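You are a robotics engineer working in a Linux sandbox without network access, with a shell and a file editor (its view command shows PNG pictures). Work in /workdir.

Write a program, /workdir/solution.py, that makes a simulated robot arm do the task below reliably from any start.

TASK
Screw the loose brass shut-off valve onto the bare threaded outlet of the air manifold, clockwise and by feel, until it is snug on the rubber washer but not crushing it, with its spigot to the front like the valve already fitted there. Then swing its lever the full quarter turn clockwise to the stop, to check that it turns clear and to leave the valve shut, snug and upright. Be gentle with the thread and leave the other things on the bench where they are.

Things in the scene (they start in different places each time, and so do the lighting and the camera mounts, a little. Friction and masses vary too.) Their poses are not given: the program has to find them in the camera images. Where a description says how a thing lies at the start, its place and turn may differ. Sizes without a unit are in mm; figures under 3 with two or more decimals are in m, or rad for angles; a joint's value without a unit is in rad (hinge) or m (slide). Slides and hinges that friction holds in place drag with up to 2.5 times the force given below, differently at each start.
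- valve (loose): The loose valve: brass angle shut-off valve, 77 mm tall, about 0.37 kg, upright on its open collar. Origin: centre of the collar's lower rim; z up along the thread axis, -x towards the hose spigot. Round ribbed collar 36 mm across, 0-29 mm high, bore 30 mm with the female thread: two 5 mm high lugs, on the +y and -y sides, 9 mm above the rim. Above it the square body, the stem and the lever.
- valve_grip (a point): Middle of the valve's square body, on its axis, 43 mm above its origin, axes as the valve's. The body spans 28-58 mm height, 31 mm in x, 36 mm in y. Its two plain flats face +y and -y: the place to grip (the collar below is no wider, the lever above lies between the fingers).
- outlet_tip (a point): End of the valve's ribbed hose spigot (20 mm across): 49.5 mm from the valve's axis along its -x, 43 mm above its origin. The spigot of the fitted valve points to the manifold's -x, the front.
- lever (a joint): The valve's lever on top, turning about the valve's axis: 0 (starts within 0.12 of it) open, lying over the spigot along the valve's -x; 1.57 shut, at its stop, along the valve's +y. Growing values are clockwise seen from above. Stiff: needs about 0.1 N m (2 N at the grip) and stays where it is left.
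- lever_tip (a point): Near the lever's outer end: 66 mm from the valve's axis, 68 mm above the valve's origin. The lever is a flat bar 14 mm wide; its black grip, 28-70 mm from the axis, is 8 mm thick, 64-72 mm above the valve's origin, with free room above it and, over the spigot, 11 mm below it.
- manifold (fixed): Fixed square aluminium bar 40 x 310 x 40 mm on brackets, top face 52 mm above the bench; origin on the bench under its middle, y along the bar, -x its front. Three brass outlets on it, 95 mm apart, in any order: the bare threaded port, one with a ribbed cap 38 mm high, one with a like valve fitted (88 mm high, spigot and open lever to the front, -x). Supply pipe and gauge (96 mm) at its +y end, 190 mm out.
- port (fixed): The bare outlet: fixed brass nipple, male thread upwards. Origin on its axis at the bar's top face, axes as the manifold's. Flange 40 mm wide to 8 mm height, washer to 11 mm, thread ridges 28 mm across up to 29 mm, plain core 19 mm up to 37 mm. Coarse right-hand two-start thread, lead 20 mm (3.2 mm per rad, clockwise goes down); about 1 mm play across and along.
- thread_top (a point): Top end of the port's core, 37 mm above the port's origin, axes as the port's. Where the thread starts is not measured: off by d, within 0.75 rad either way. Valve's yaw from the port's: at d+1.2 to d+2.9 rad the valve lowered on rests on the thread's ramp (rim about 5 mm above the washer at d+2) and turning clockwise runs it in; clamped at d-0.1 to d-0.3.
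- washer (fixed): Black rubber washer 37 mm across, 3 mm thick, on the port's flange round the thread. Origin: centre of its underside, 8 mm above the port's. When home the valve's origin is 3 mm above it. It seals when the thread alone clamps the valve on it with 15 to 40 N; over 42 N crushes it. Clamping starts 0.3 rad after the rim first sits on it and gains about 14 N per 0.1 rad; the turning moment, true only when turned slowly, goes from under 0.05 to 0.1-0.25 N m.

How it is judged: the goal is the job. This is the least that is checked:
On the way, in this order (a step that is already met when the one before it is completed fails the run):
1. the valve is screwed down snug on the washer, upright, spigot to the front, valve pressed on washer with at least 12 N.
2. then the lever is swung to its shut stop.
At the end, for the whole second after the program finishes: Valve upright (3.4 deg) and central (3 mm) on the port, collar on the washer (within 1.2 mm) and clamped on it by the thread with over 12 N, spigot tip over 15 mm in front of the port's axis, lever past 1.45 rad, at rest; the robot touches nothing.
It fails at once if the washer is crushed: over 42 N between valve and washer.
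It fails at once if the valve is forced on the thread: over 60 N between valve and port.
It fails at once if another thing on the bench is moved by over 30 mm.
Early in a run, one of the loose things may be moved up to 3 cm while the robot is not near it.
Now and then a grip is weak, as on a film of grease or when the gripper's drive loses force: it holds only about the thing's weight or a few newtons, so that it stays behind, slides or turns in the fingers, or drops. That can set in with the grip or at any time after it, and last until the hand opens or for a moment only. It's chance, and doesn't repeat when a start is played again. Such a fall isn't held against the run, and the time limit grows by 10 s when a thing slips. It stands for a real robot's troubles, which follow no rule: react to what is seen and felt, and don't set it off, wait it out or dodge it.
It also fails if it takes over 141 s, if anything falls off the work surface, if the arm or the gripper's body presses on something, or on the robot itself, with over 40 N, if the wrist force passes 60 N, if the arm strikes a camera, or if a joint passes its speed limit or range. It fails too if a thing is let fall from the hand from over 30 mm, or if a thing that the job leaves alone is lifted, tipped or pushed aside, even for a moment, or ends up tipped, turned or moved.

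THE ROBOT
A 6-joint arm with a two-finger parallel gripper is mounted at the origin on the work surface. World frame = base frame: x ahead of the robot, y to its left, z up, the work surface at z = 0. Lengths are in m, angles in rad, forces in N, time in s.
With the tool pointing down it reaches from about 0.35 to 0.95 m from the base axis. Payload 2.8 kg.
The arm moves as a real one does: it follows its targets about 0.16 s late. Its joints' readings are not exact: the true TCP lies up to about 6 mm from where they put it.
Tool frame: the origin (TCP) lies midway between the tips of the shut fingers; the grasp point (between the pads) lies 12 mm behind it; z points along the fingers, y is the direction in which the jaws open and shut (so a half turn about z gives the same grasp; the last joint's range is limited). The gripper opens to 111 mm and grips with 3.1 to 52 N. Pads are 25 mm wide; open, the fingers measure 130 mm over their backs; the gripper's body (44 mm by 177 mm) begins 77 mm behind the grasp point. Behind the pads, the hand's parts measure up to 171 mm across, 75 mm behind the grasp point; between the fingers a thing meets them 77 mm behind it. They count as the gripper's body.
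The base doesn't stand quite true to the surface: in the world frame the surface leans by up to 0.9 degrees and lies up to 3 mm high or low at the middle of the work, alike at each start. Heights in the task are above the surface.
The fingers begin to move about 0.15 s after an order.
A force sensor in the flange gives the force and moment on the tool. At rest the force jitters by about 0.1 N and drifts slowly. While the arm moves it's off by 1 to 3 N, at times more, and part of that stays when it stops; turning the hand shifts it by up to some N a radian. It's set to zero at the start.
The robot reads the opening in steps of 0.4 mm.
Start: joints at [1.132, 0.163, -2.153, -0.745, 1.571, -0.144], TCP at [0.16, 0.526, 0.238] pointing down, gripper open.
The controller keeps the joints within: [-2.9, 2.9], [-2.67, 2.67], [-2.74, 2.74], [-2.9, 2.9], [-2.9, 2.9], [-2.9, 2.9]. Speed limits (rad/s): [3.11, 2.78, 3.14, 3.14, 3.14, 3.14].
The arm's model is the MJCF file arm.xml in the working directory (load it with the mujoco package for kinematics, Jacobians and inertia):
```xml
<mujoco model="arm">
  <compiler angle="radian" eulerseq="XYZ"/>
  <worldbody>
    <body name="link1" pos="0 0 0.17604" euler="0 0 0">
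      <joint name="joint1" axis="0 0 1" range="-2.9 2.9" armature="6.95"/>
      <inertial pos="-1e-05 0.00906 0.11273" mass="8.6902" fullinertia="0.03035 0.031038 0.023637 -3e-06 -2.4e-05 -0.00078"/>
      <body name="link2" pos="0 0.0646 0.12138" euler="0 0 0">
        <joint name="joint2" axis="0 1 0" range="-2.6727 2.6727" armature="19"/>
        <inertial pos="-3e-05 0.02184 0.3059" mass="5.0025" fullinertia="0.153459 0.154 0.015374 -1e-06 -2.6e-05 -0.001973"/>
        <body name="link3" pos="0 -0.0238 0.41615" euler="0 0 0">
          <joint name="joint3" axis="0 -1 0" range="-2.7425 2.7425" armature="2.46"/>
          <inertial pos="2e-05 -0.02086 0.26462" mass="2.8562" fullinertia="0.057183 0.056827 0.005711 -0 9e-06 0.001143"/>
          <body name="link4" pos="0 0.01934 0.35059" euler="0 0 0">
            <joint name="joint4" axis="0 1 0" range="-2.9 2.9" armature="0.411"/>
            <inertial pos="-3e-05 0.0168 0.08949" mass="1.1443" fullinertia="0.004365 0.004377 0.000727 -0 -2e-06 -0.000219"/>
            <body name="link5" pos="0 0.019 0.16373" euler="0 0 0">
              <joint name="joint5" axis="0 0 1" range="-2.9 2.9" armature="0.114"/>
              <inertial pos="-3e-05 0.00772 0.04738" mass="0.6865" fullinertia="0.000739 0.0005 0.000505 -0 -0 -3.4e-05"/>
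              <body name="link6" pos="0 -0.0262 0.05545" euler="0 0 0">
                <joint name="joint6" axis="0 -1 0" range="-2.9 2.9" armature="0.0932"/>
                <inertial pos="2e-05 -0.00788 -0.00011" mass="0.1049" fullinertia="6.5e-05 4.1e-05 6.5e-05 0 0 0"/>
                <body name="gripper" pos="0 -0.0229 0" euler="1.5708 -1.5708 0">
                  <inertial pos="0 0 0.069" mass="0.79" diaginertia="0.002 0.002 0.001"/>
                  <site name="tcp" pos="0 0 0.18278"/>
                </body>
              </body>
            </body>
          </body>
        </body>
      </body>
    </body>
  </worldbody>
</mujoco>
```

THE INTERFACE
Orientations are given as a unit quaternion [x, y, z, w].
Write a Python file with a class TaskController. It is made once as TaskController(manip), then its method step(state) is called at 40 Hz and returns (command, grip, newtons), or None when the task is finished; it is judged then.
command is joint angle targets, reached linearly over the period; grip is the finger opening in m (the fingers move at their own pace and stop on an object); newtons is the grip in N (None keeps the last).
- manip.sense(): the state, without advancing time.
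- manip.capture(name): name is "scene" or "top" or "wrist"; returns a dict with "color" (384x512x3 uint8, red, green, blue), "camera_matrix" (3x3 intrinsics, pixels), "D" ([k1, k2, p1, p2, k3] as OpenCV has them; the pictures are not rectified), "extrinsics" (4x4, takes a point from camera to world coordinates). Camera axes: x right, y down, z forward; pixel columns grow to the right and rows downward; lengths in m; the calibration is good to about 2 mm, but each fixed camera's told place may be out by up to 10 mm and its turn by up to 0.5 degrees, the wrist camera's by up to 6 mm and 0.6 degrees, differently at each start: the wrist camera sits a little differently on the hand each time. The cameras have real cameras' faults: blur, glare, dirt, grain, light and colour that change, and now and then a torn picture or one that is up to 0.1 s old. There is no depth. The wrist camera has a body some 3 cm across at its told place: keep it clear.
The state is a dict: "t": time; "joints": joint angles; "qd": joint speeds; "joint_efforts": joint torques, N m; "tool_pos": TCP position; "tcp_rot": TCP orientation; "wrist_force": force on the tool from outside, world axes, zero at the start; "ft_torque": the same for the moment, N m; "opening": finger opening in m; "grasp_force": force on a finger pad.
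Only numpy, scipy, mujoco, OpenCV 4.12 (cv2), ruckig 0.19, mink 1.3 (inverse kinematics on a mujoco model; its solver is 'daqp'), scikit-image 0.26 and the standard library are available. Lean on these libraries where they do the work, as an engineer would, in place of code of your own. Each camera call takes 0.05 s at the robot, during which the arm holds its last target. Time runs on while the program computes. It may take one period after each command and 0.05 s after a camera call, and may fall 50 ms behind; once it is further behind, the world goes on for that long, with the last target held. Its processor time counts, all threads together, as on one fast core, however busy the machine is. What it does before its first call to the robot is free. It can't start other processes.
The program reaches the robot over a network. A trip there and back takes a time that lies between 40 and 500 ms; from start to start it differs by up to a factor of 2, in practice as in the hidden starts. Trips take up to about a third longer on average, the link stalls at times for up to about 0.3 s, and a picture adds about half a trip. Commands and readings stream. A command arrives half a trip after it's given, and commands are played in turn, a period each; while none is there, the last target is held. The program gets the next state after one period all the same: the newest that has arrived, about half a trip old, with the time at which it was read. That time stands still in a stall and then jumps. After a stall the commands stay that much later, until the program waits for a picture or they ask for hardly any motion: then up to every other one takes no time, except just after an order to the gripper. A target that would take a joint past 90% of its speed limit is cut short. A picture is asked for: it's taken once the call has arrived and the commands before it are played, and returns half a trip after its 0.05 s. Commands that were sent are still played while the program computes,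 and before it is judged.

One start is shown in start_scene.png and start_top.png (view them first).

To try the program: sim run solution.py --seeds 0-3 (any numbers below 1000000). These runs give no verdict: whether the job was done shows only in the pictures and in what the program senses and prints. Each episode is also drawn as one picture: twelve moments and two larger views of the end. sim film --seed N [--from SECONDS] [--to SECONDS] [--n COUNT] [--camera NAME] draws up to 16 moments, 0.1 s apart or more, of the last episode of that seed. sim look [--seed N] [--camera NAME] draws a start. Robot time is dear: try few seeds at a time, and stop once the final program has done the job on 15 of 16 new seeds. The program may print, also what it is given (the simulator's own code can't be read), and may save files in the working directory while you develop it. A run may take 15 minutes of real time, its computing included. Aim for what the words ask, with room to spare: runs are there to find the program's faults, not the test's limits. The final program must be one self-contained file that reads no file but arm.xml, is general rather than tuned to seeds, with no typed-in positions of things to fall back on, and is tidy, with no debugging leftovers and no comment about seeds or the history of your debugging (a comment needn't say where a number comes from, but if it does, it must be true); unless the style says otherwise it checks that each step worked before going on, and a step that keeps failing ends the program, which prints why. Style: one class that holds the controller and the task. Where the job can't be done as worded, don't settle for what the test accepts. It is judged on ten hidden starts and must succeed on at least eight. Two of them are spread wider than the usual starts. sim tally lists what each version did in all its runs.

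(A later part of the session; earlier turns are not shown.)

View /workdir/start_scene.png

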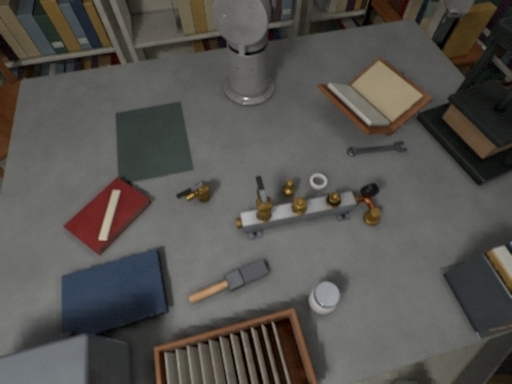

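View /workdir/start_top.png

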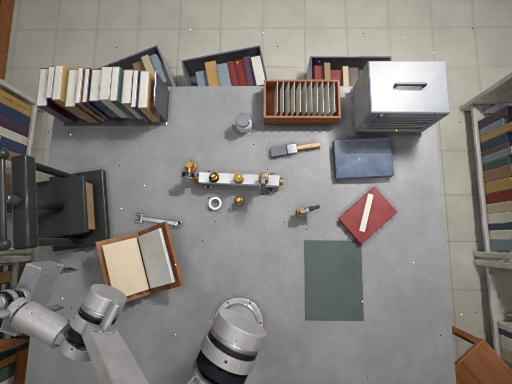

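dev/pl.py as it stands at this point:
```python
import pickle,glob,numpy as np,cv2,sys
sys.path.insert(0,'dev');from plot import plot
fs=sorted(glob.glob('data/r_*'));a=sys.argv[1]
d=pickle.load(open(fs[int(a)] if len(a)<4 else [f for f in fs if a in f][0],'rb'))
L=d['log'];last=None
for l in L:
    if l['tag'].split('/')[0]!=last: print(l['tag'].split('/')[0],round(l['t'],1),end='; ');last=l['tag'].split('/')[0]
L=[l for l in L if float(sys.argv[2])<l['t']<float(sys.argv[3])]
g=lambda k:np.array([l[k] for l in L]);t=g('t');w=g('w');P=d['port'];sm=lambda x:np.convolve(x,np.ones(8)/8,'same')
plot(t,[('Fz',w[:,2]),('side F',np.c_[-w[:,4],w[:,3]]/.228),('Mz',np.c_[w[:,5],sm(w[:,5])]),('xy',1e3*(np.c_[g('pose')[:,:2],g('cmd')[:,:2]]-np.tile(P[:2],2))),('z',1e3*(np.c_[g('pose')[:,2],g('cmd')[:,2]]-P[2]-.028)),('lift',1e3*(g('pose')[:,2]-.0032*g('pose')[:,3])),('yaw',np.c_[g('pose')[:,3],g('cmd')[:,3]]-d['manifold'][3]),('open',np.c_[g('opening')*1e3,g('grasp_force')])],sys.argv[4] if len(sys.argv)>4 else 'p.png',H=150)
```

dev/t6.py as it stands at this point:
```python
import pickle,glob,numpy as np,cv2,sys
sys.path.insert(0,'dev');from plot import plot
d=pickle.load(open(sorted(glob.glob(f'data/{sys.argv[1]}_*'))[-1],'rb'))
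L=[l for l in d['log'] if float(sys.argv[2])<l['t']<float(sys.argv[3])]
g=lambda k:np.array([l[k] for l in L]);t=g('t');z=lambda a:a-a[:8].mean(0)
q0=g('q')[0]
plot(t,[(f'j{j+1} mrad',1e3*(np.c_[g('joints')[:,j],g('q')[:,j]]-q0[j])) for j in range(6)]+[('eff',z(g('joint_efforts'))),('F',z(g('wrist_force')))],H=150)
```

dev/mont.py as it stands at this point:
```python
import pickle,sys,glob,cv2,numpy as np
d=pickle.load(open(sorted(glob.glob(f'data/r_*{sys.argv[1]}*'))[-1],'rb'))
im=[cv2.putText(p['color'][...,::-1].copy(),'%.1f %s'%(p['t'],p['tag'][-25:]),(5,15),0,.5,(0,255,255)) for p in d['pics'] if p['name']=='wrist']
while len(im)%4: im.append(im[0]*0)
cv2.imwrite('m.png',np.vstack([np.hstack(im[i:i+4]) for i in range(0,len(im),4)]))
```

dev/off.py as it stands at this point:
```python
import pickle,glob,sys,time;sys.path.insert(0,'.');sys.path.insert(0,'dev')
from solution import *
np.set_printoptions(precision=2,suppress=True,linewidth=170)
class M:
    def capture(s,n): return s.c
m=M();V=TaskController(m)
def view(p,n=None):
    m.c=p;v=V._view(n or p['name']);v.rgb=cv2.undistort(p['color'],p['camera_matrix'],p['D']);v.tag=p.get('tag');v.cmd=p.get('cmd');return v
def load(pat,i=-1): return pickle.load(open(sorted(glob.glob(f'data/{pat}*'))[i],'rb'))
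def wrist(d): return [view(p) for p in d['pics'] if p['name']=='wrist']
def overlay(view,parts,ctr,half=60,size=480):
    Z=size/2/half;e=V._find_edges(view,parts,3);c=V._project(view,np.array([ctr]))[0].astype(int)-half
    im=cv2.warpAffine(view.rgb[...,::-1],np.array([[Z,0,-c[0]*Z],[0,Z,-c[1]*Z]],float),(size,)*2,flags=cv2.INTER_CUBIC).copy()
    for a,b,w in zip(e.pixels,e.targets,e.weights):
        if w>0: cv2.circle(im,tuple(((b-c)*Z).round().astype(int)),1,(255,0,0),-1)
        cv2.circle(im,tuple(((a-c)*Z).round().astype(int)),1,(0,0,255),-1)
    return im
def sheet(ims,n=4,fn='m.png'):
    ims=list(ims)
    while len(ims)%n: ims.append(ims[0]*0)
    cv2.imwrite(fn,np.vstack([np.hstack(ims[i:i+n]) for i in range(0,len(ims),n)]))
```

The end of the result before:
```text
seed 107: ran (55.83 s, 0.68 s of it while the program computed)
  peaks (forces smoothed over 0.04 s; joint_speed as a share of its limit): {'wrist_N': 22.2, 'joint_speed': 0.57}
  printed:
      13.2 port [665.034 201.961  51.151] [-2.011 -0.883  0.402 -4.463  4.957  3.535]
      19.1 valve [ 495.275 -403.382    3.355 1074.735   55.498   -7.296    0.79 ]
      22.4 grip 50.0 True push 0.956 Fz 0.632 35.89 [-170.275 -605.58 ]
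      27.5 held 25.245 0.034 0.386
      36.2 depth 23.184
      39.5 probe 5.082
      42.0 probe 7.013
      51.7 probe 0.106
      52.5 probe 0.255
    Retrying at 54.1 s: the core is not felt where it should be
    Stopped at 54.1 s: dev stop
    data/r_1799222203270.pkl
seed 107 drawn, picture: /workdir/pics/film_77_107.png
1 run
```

```bash
cd /workdir && python dev/pl.py -1 36 55 p1.png; python dev/t6.py r 36 55; python dev/mont.py 203270
```

View /workdir/p1.png

View /workdir/p.png

View /workdir/m.png

```text
 0.0; _locate_port 2.2; _locate_valve 12.6; _put_on_thread 18.4;  54.1;
```

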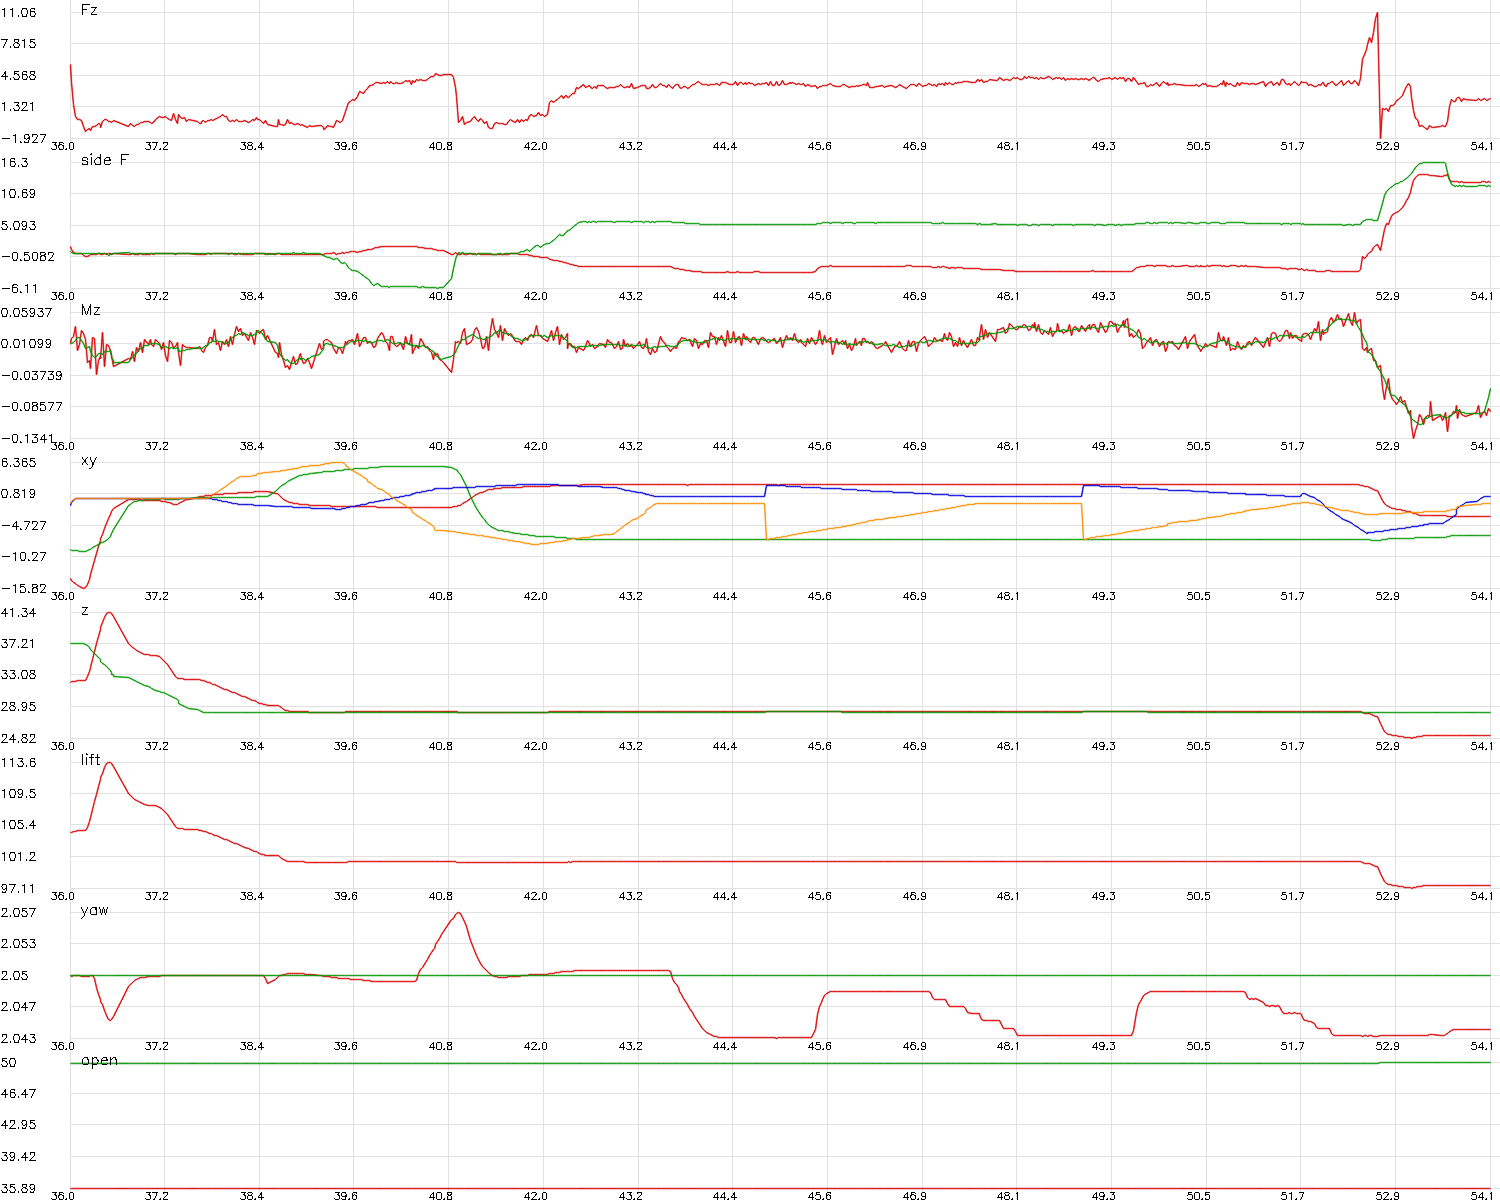

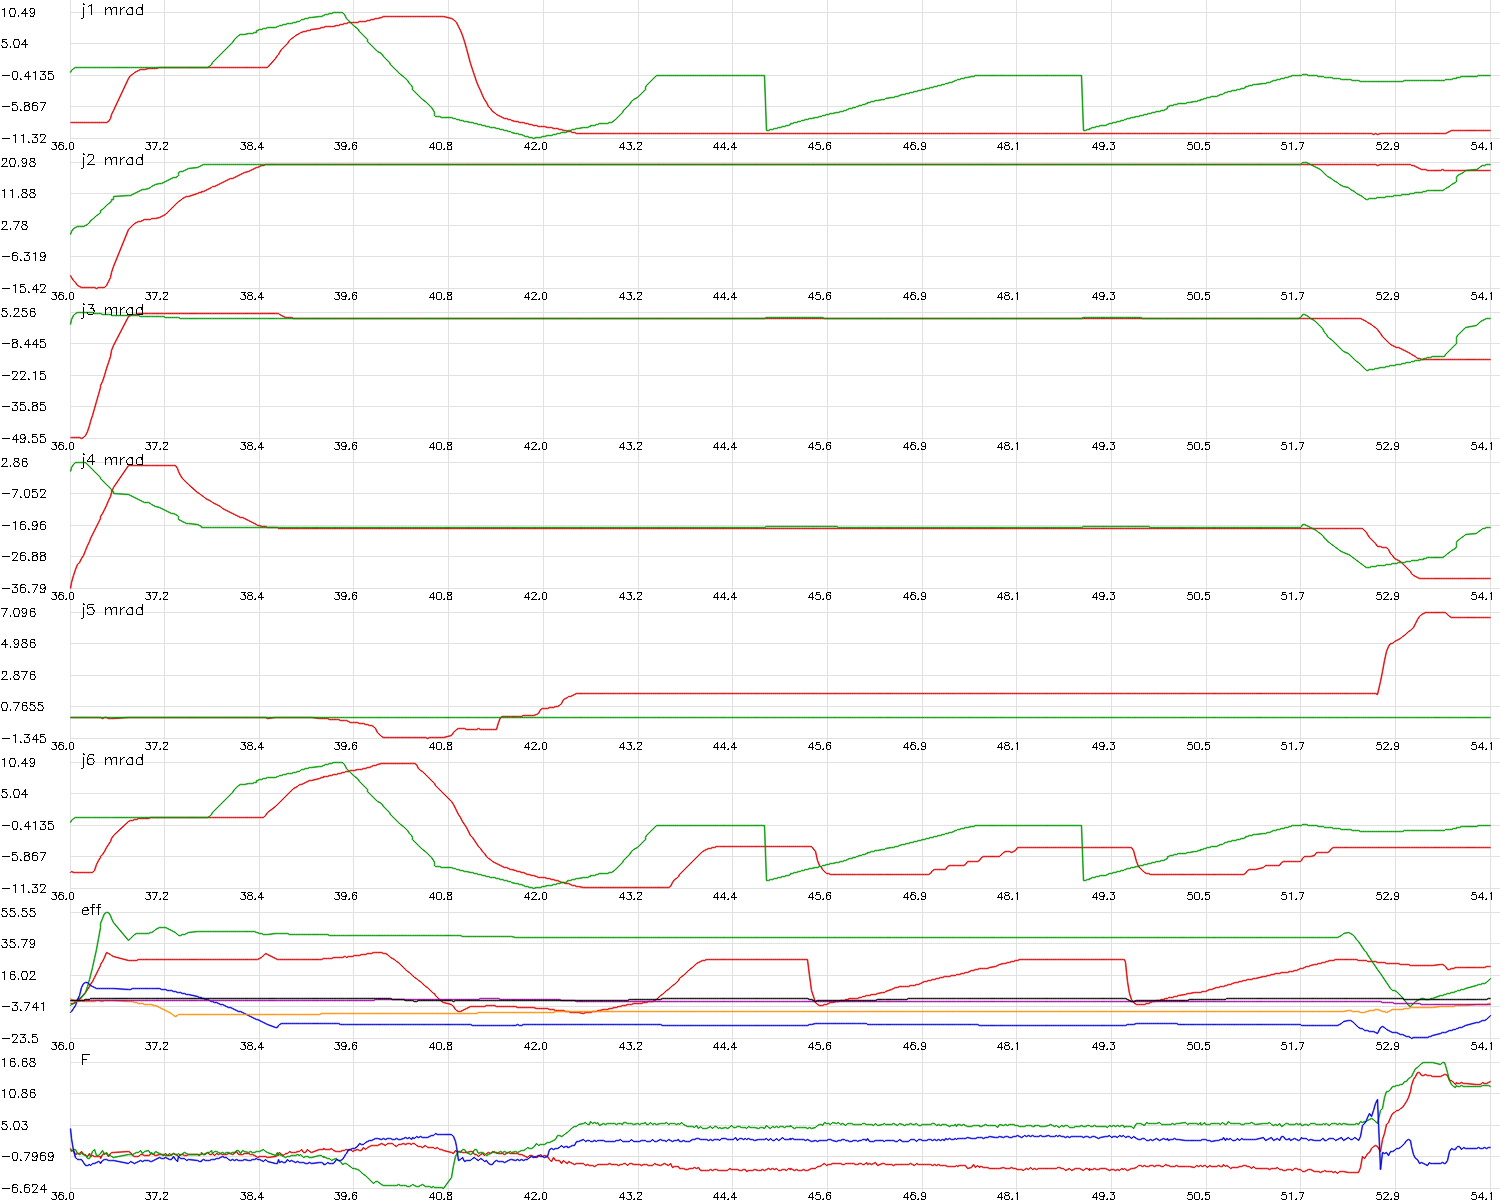

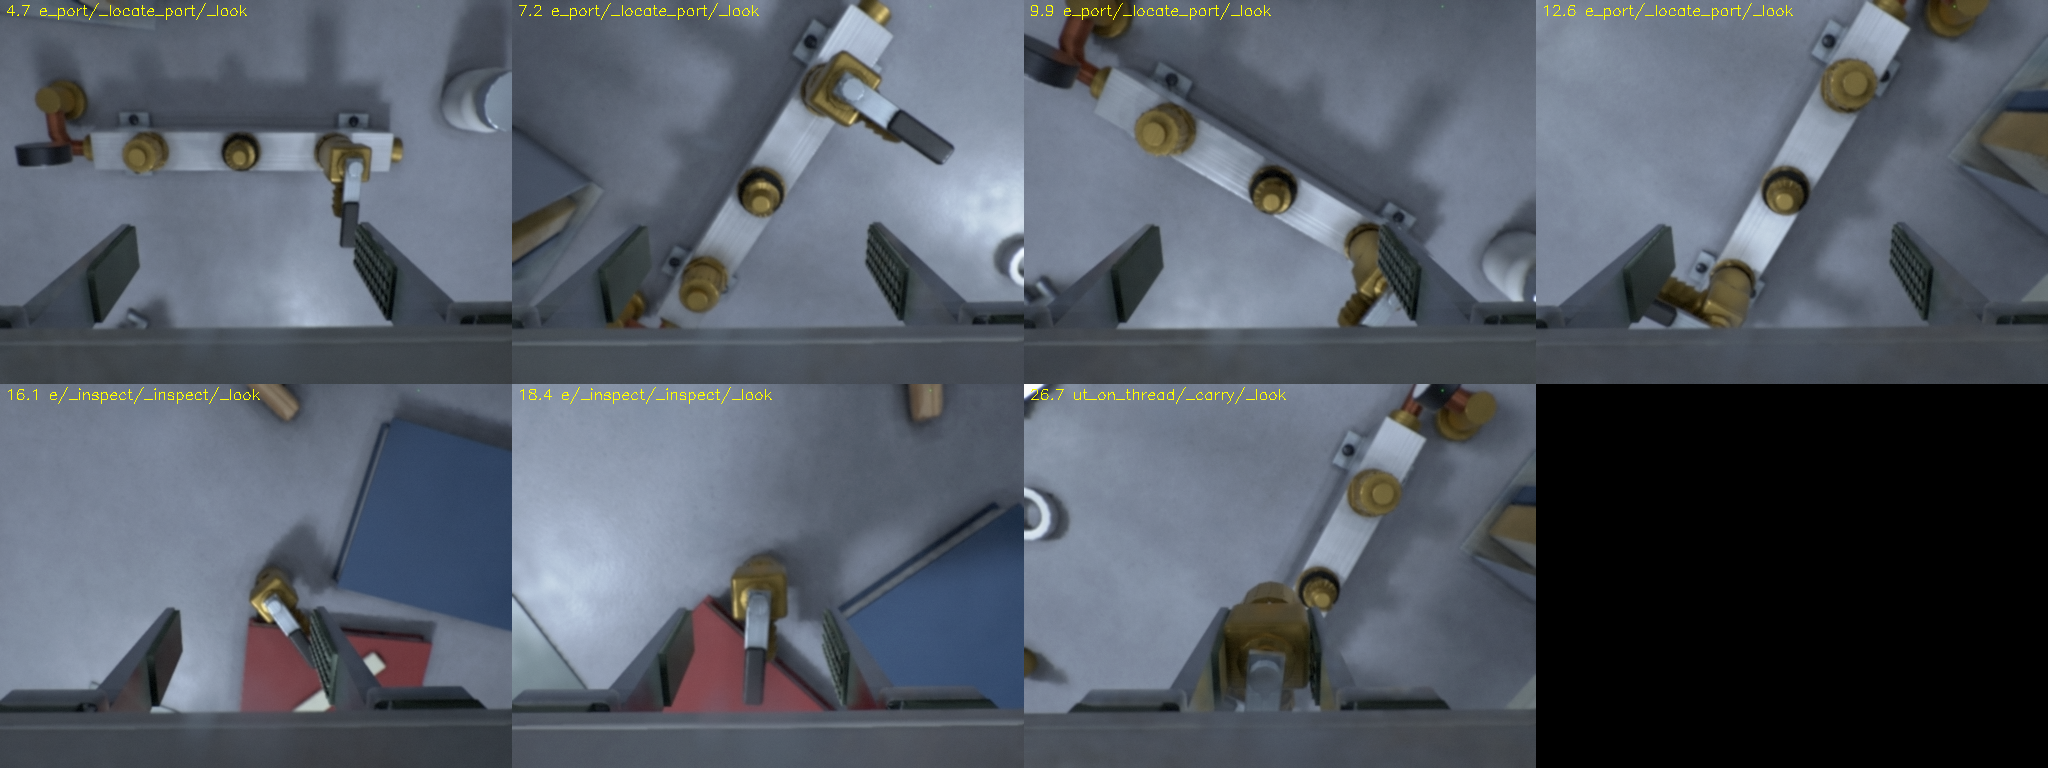

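```bash
cd /workdir && python - <<'E'
import pickle,glob,numpy as np
np.set_printoptions(precision=1,suppress=True,linewidth=170)
for f in sorted(glob.glob('data/r_*'))[-24:]:
    d=pickle.load(open(f,'rb'));L=d['log']
    tags=[l['tag'] for l in L];t=np.array([l['t'] for l in L]);w=np.array([l['w'] for l in L]);F=np.linalg.norm(w[:,:3],axis=1);S=np.hypot(w[:,3],w[:,4])/.228
    P=np.array([l['pose'][:3] for l in L]);C=np.array([l['cmd'][:3] for l in L])
    ends=[i for i in range(1,len(L)) if '_probe' in tags[i-1] and '_probe' not in tags[i]]
    out=[]
    for i in ends:
        k=i+np.argmax(S[i:i+45]);j=k+np.argmax(S[k:]<.7)
        e=next((m for m in range(i,len(L)) if '_centre' not in tags[m] or '_probe' in tags[m]),len(L)-1)
        out.append('peak %.1f/%.1f free %.1fs end %.1fs err %.1f zmin %.1f'%(S[k],F[k],t[j]-t[i],t[e]-t[i],np.linalg.norm(P[e]-C[e-1])*1e3,(P[i:e,2]-C[i,2]).min()*1e3))
    print(f[-10:-4],' | '.join(out))
E
```

```text
778614 peak 6.0/7.0 free 2.1s end 2.4s err 1.2 zmin -0.0 | peak 5.7/6.8 free 1.8s end 2.2s err 1.2 zmin 0.2
784950 peak 6.7/7.4 free 2.2s end 2.4s err 1.1 zmin -0.0 | peak 5.8/6.4 free 1.8s end 2.2s err 1.3 zmin 0.2
792983 peak 5.1/5.7 free 1.8s end 2.1s err 1.2 zmin -0.1 | peak 4.9/4.9 free 1.5s end 2.0s err 1.2 zmin -0.1
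052076 peak 1.6/1.7 free 1.6s end 1.9s err 1.2 zmin -0.1 | peak 4.6/4.7 free 1.5s end 1.9s err 1.4 zmin -0.1
070354 peak 6.2/7.0 free 2.3s end 2.7s err 1.2 zmin -0.8 | peak 5.7/6.8 free 1.8s end 2.2s err 1.1 zmin 0.3
071441 peak 6.8/7.5 free 2.2s end 2.6s err 0.8 zmin -0.0 | peak 5.9/7.1 free 1.9s end 2.2s err 1.3 zmin 0.2
084165 peak 6.5/7.2 free 2.2s end 2.4s err 1.2 zmin -0.1 | peak 5.8/6.5 free 1.8s end 2.3s err 1.2 zmin 0.2
242474 peak 6.5/8.4 free 2.2s end 2.5s err 1.2 zmin -0.1 | peak 6.2/7.8 free 1.9s end 2.3s err 1.3 zmin 0.3
245306 peak 6.1/6.9 free 2.2s end 2.4s err 1.3 zmin 0.1 | peak 6.1/7.4 free 1.9s end 2.3s err 1.3 zmin 0.3
259603 peak 7.0/7.6 free 2.3s end 2.6s err 1.3 zmin -0.0 | peak 6.3/7.2 free 2.1s end 2.5s err 1.4 zmin 0.2
261916 peak 6.0/7.0 free 2.2s end 2.5s err 0.7 zmin 0.2 | peak 5.7/6.2 free 1.8s end 2.2s err 1.3 zmin 0.3
401465 peak 6.3/7.4 free 2.2s end 2.5s err 1.3 zmin -0.1 | peak 5.7/6.6 free 1.8s end 2.1s err 1.3 zmin 0.2
411031 peak 6.2/6.8 free 2.2s end 2.5s err 1.1 zmin 0.1 | peak 5.5/6.4 free 1.8s end 2.1s err 1.4 zmin 0.3
417367 peak 7.2/8.2 free 2.2s end 2.6s err 0.5 zmin -0.0 | peak 5.7/6.3 free 1.8s end 2.2s err 1.3 zmin 0.2
449152 peak 0.4/0.6 free 0.9s end 2.1s err 1.3 zmin -0.0 | peak 1.9/2.4 free 0.4s end 2.0s err 1.3 zmin -3.2 | peak 5.0/6.3 free 1.8s end 2.1s err 1.2 zmin -0.1 | peak 4.2/4.8 free 1.4s end 1.9s err 1.1 zmin -0.1
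187160 
245402 peak 5.6/6.6 free 1.9s end 2.2s err 1.3 zmin -0.3 | peak 5.1/5.9 free 1.5s end 2.0s err 1.3 zmin -0.1
739285 peak 5.0/5.8 free 1.7s end 2.0s err 1.4 zmin -0.0 | peak 5.6/5.8 free 1.8s end 2.1s err 1.3 zmin 0.3
770457 peak 4.6/6.0 free 1.8s end 2.0s err 1.2 zmin -0.4 | peak 4.7/5.9 free 1.4s end 2.0s err 1.3 zmin -0.1
899034 peak 6.1/6.0 free 2.3s end 2.6s err 1.1 zmin -0.2 | peak 5.7/6.0 free 1.8s end 2.3s err 1.3 zmin 0.3
916878 peak 5.9/6.7 free 2.2s end 2.5s err 1.1 zmin -0.0 | peak 4.9/6.1 free 1.5s end 2.0s err 1.3 zmin -0.1
917468 peak 5.1/4.7 free 1.8s end 2.1s err 1.2 zmin -0.1 | peak 5.4/6.6 free 1.7s end 2.1s err 1.1 zmin 0.2
936303 peak 4.6/5.4 free 1.7s end 2.0s err 1.2 zmin -0.0 | peak 5.4/5.5 free 1.7s end 2.1s err 1.3 zmin 0.3
203270 peak 6.2/6.8 free 0.6s end 9.7s err 6.7 zmin 0.0 | peak 21.6/22.5 free 0.7s end 1.6s err 7.3 zmin -3.4
```

```bash
cd /workdir && python - <<'E'
import pickle,glob,numpy as np,itertools
np.set_printoptions(precision=1,suppress=True,linewidth=170)
for f in sorted(glob.glob('data/r_*')):
    d=pickle.load(open(f,'rb'));L=d['log']
    s=[(round(n[0],1),n[1][1]) for n in d['notes'] if n[1][0]=='stuck']
    dur=[]
    for k,g in itertools.groupby(L,lambda l:l['tag']):
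        g=list(g)
        if k.endswith('_settle'): dur.append('%s %.1f'%(k.split('/')[-2],g[-1]['t']-g[0]['t']))
    print(f[-10:-4],s,dur)
# integrator activity of j1 when stuck with a still command
print()
for f in sorted(glob.glob('data/r_*'))[-26:]:
    d=pickle.load(open(f,'rb'));L=d['log']
    t=np.array([l['t'] for l in L]);q=np.array([l['q'] for l in L]);j=np.array([l['joints'] for l in L]);e=np.array([l['joint_efforts'] for l in L]);F=np.linalg.norm(np.array([l['w'][:3] for l in L]),axis=1)
    i=60;out=[]
    while i<len(L)-20:
        if np.ptp(q[i-45:i+15,0])<1e-4 and np.ptp(j[i:i+15,0])<1e-4 and abs(q[i,0]-j[i,0])>6e-4 and t[i+15]>t[i]:
            er=(q[i,0]-j[i,0])*1e3;out.append('e%.1f F%.0f ki%.0f'%(er,F[i:i+15].mean(),(e[i+15,0]-e[i,0])/(t[i+15]-t[i])/er));i+=30
        i+=1
    print(f[-10:-4],out[:9])
E
```

```text
282830 [] []
736710 [] []
948255 [] ['_close 0.7', '_centre 1.0', '_centre 0.3', '_close 0.0', '_close 0.0', '_close 0.0', '_close 0.0', '_close 0.0', '_close 0.0', '_close 0.0', '_close 0.1', '_close 0.0', '_close 0.0']
212102 [(33.5, array([ 0.5, -2.1, -0.4, -3.9])), (35.8, array([ 0.5, -2.1, -0.4, -3.9])), (40.1, array([-0.4, -2.1, -0.6, -3.8])), (42.3, array([-0.4, -2.1, -0.6, -3.8]))] ['_close 0.8', '_centre 4.4', '_centre 4.4', '_close 0.0']
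236838 [(37.7, array([ 0.6, -2. , -0.3, -4.2])), (40.0, array([ 0.6, -2. , -0.3, -4.2])), (46.2, array([-0.5, -2.1, -0.2, -3.8])), (48.5, array([-0.5, -2.1, -0.2, -3.8]))] ['_close 1.0', '_centre 4.4', '_centre 4.5', '_close 0.0']
243823 [(36.3, array([ 0.3, -1.6, -0.4, -4. ])), (38.3, array([ 0.3, -1.6, -0.4, -4. ])), (44.4, array([-0.7, -1.5,  0.3, -4. ])), (46.4, array([-0.7, -1.5,  0.3, -4. ]))] ['_close 0.9', '_centre 4.0', '_centre 4.0', '_close 0.0']
418879 [] ['_close 0.9', '_centre 0.3', '_centre 0.4', '_close 0.0']
437289 [(22.1, array([-1. , -0.6, -0.7, -2.1]))] ['_close 1.9', '_centre 0.9', '_centre 0.8', '_close 0.0']
778614 [(22.0, array([-1.1,  0.6, -1.2, -0.1]))] ['_pick 2.1', '_centre 0.9', '_centre 0.5']
784950 [(22.0, array([-0.5,  0.5, -1.2, -0.2]))] ['_pick 2.0', '_centre 0.7', '_centre 0.5']
792983 [] ['_pick 0.9', '_centre 0.5', '_centre 0.3']
052076 [] ['_pick 0.8', '_centre 0.3', '_centre 0.3']
070354 [] ['_pick 0.6', '_centre 0.9', '_centre 0.5']
071441 [] ['_pick 0.5', '_pick 0.5', '_centre 0.8', '_centre 0.6']
084165 [] ['_pick 0.8', '_centre 0.8', '_centre 0.5']
242474 [] ['_pick 0.5', '_pick 0.5', '_centre 0.9', '_centre 0.6']
245306 [] ['_pick 0.6', '_centre 0.8', '_centre 0.6']
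259603 [] ['_pick 0.6', '_centre 0.8', '_centre 0.7']
261916 [] ['_pick 0.8', '_centre 0.8', '_centre 0.5']
401465 [] ['_pick 0.4', '_centre 0.8', '_centre 0.5']
411031 [] ['_pick 0.8', '_centre 0.8', '_centre 0.5']
417367 [] ['_pick 0.8', '_centre 0.9', '_centre 0.5']
449152 [] ['_pick 1.0', '_centre 0.3', '_centre 0.3', '_pick 0.6', '_centre 0.5', '_centre 0.3']
187160 [] ['_pick 0.5']
245402 [] ['_pick 0.7', '_centre 0.5', '_centre 0.4']
739285 [] ['_pick 0.6', '_centre 0.4', '_centre 0.4']
770457 [] ['_pick 0.6', '_pick 0.5', '_pick 0.6', '_centre 0.4', '_centre 0.3']
899034 [] ['_pick 0.5', '_centre 0.9', '_centre 0.5']
916878 [] ['_pick 0.7', '_centre 0.8', '_centre 0.3']
917468 [] ['_pick 0.7', '_pick 1.0', '_centre 0.4', '_centre 0.4']
936303 [] ['_pick 0.6', '_centre 0.4', '_centre 0.5']
203270 [] ['_pick 1.0', '_centre 8.0']

418879 ['e1.5 F0 ki12', 'e-0.8 F11 ki-0', 'e-0.8 F3 ki12', 'e0.6 F0 ki-1', 'e0.6 F1 ki6', 'e-1.5 F1 ki13', 'e-1.5 F1 ki13']
437289 ['e1.0 F0 ki3', 'e1.0 F1 ki12', 'e1.1 F1 ki12', 'e1.0 F1 ki13', 'e1.7 F1 ki12', 'e0.7 F14 ki0', 'e0.7 F15 ki0', 'e-1.4 F22 ki-0', 'e-1.3 F4 ki13']
778614 ['e1.5 F0 ki13']
784950 ['e0.8 F0 ki11', 'e0.9 F0 ki12', 'e0.9 F0 ki13', 'e0.9 F0 ki12', 'e-0.7 F8 ki-0', 'e-0.7 F8 ki-0', 'e-0.7 F7 ki0', 'e-0.7 F7 ki-0', 'e-0.7 F6 ki0']
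792983 ['e0.8 F2 ki12', 'e0.8 F0 ki12', 'e0.8 F1 ki13', 'e0.8 F0 ki12', 'e1.5 F0 ki13', 'e1.3 F5 ki0', 'e1.1 F17 ki0', 'e1.2 F18 ki-0', 'e1.2 F18 ki0']
052076 ['e0.8 F2 ki13', 'e0.8 F0 ki13', 'e0.8 F0 ki13', 'e0.8 F0 ki13', 'e1.5 F0 ki13']
070354 ['e0.6 F3 ki11', 'e1.3 F0 ki13', 'e1.3 F0 ki4', 'e0.6 F8 ki8', 'e0.6 F8 ki0', 'e0.6 F4 ki-0', 'e0.6 F4 ki2', 'e0.6 F5 ki12', 'e0.6 F10 ki0']
071441 ['e1.6 F0 ki13']
084165 ['e0.7 F0 ki11', 'e0.8 F1 ki13', 'e0.8 F1 ki13', 'e0.8 F1 ki12', 'e0.8 F0 ki13', 'e1.8 F1 ki12', 'e-0.7 F5 ki6', 'e-0.7 F2 ki6']
242474 ['e2.4 F0 ki11', 'e1.7 F0 ki12']
245306 ['e-0.7 F1 ki13', 'e-0.7 F1 ki13', 'e-0.7 F3 ki13', 'e-0.7 F4 ki5', 'e0.9 F1 ki11', 'e1.9 F0 ki12']
259603 ['e-0.7 F1 ki12', 'e-0.7 F1 ki13', 'e-0.7 F2 ki13', 'e-0.7 F5 ki4', 'e1.8 F1 ki13']
261916 ['e0.8 F0 ki12', 'e0.8 F1 ki12', 'e0.8 F0 ki13', 'e0.8 F0 ki13', 'e1.8 F0 ki12', 'e-0.7 F3 ki11', 'e-0.7 F5 ki5', 'e-0.7 F5 ki0']
401465 ['e1.4 F0 ki13']
411031 ['e0.8 F1 ki13', 'e0.8 F1 ki13', 'e0.8 F1 ki13', 'e0.8 F3 ki12', 'e1.4 F0 ki12']
417367 ['e0.7 F1 ki12', 'e0.8 F1 ki13', 'e0.8 F0 ki12', 'e0.8 F0 ki12', 'e1.8 F0 ki13', 'e-0.7 F0 ki11', 'e-0.8 F4 ki0', 'e-0.7 F4 ki0', 'e-0.7 F5 ki-0']
449152 ['e-1.1 F1 ki2', 'e-1.1 F1 ki12', 'e1.0 F1 ki11', 'e-1.1 F1 ki0', 'e-1.1 F4 ki11', 'e-1.0 F4 ki13', 'e1.3 F0 ki12', 'e-0.7 F1 ki4', 'e-0.8 F4 ki0']
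187160 []
245402 ['e0.9 F3 ki6', 'e1.0 F2 ki-0', 'e1.0 F1 ki13', 'e1.0 F1 ki-0', 'e1.0 F2 ki2', 'e1.5 F0 ki12', 'e0.8 F4 ki11', 'e0.8 F4 ki13', 'e0.8 F4 ki12']
739285 ['e0.9 F3 ki6', 'e0.9 F3 ki-0', 'e1.0 F1 ki12', 'e0.9 F1 ki0', 'e1.0 F2 ki1', 'e1.5 F0 ki13', 'e-0.7 F1 ki6', 'e-0.7 F1 ki0', 'e0.6 F1 ki12']
770457 ['e-1.5 F3 ki-0', 'e-0.6 F1 ki5', 'e-0.6 F1 ki12', 'e-0.6 F4 ki12', 'e1.2 F0 ki13']
899034 ['e-0.6 F1 ki12', 'e-0.6 F0 ki13', 'e-0.6 F1 ki12', 'e-0.6 F4 ki0', 'e1.5 F0 ki13']
916878 ['e1.4 F0 ki13']
917468 ['e1.5 F0 ki12']
936303 ['e1.0 F3 ki6', 'e1.0 F2 ki0', 'e1.0 F1 ki12', 'e1.0 F1 ki0', 'e1.0 F2 ki2', 'e1.5 F0 ki13', 'e0.7 F1 ki6', 'e0.8 F1 ki-0', 'e0.7 F1 ki6']
203270 ['e0.9 F1 ki13', 'e0.9 F1 ki13', 'e0.9 F1 ki12']
```

```bash
cd /workdir && cat > dev/insp.py <<'E'
from off import *
import sys
ims=[]
for f in sorted(glob.glob('data/r_*'))[-int(sys.argv[1]):]:
    d=pickle.load(open(f,'rb'));V.manifold=d['manifold'];V.mount=d['mount']
    P=[p for p in d['pics'] if '_inspect/' in p['tag'] and p['name']=='wrist']
    for a,b in zip(P,P[1:]):
        if a['cmd'][2]>.18 and b['cmd'][2]<.12:
            far,near=view(a),view(b);g=np.arange(-.1,.1,.002)
            fits=[V._fit([far],V._valve_shape,r,VALVE_SPREAD) for r in V._search_valve([far],a['cmd'][0]+g,a['cmd'][1]+g)]
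            v,s=max(fits,key=lambda f:f[1]);v2,s2=V._fit([far,near],V._valve_shape,v,VALVE_SPREAD,(10,6,4,3,2.5))
            print(f[-10:-4],np.array([f[1] for f in fits]),'both %.2f'%s2,(v2-v)*1e3)
            ims.append(overlay(far,V._valve_shape(v),v[:3]+[0,0,.05],70,300))
sheet(ims,6)
# book corner
def ray(v,px):
    r=np.linalg.solve(v.intrinsics,[*px,1]);return v.pose[:3,3],v.pose[:3,:3]@r
for pa,pb in(((249,619-384),(708-512,598-384)),((337,578-384),(843-512,613-384))):
    und=lambda p,q:cv2.undistortPoints(np.array([[q]],float),p['camera_matrix'],np.array(p['D']),P=p['camera_matrix'])[0,0]
    pts=lambda x:np.r_[V._project(far,x[None])[0]-und(a,pa),V._project(near,x[None])[0]-und(b,pb)]
    r=least_squares(pts,v2[:3]);print((r.x-v2[:3])*1e3,r.fun)
E
python dev/insp.py 22
```

View /workdir/m.png

```text
792983 [0.71 0.06] both 0.69 [ 0.33 -0.97  3.67 -0.06  1.24 -0.69  0.55]
052076 [0.71 0.06] both 0.71 [ 0.28 -0.85  3.28 -0.29  0.46 -0.25  0.79]
070354 [0.75 0.13 0.21] both 0.80 [ 0.44  0.2   3.05  2.65  5.48 -1.08  1.28]
071441 [0.65] both 0.68 [ 0.44  0.93  4.74 11.16  5.46 -5.32 -2.3 ]
071441 [0.72] both 0.71 [ 1.6   0.18  6.96  9.64  2.87 -7.42  0.71]
084165 [0.66 0.1 ] both 0.71 [ 0.33 -0.27  0.49  8.8  15.76 -5.38 -4.6 ]
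242474 [0.64] both 0.68 [ 0.45  0.84  4.51 13.55  7.55 -5.33 -2.74]
242474 [0.68] both 0.69 [ 1.88  0.55  8.64 15.78  9.26 -7.15  0.58]
245306 [0.71] both 0.60 [ 1.12 -1.65  6.38  4.43  3.17 -3.12  2.23]
259603 [0.62 0.12] both 0.63 [ 0.66 -0.82  4.19  6.82  4.19 -4.01  0.83]
261916 [0.67 0.11] both 0.72 [ 0.18 -0.39  0.99  9.32 16.46 -5.47 -4.15]
401465 [0.74] both 0.62 [ 1.04 -0.46  5.25  3.94 -3.74 -3.34  0.97]
411031 [0.8  0.04 0.07] both 0.83 [ 0.37  0.32  2.48  4.46  3.84 -5.24 -0.3 ]
417367 [0.66 0.11] both 0.72 [ 0.14 -0.33  1.04  9.25 16.7  -5.08 -4.11]
449152 [0.72] both 0.70 [ 0.24 -1.15  3.51 13.91  5.49 -4.15  0.2 ]
449152 [0.79] both 0.76 [-0.01 -0.82  2.64 12.8   7.8  -4.21  0.5 ]
187160 [0.77 0.07] both 0.70 [ -0.04  -0.63   1.35 -14.06 -13.98  -3.36  -2.29]
245402 [0.76 0.12] both 0.72 [-0.2  -1.35  5.83 30.   26.07  0.21 -3.91]
739285 [0.76 0.1 ] both 0.71 [-0.1  -0.96  4.03 21.11 21.06 -1.14 -3.94]
770457 [0.78 0.1 ] both 0.70 [  0.05  -0.59   1.6  -13.86 -11.53  -3.11  -2.82]
770457 [0.7  0.14] both 0.68 [ 0.45 -0.19  0.68  6.13  8.35 -0.35 -3.68]
770457 [0.69 0.15] both 0.67 [ 0.19 -0.41  1.85  4.96  9.02 -0.03 -3.94]
899034 [0.69 0.16 0.17] both 0.64 [ 0.58  0.19  3.8  21.79 22.17 -1.11 -1.55]
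916878 [0.7] both 0.75 [ 0.46 -0.13  0.94  0.13 10.11 -4.47 -2.  ]
917468 [0.14 0.67] both 0.72 [  1.8    1.22   6.41  -0.34  -2.02 -11.29   2.39]
917468 [0.7] both 0.70 [ 1.09  0.17  4.06 13.68  6.18 -7.79 -1.51]
936303 [0.74 0.14] both 0.71 [-0.18 -1.08  4.78 24.27 23.95  0.17 -3.78]
203270 [0.5 0.1] both 0.54 [ 0.73  0.06  1.59 27.3  25.13 -5.26  0.42]
[-41.08   9.06  17.15] [ 0.39  0.97  0.2  -0.75]
[ 40.26 -43.27  46.57] [-2.11 -4.5  -0.75  3.7 ]
```

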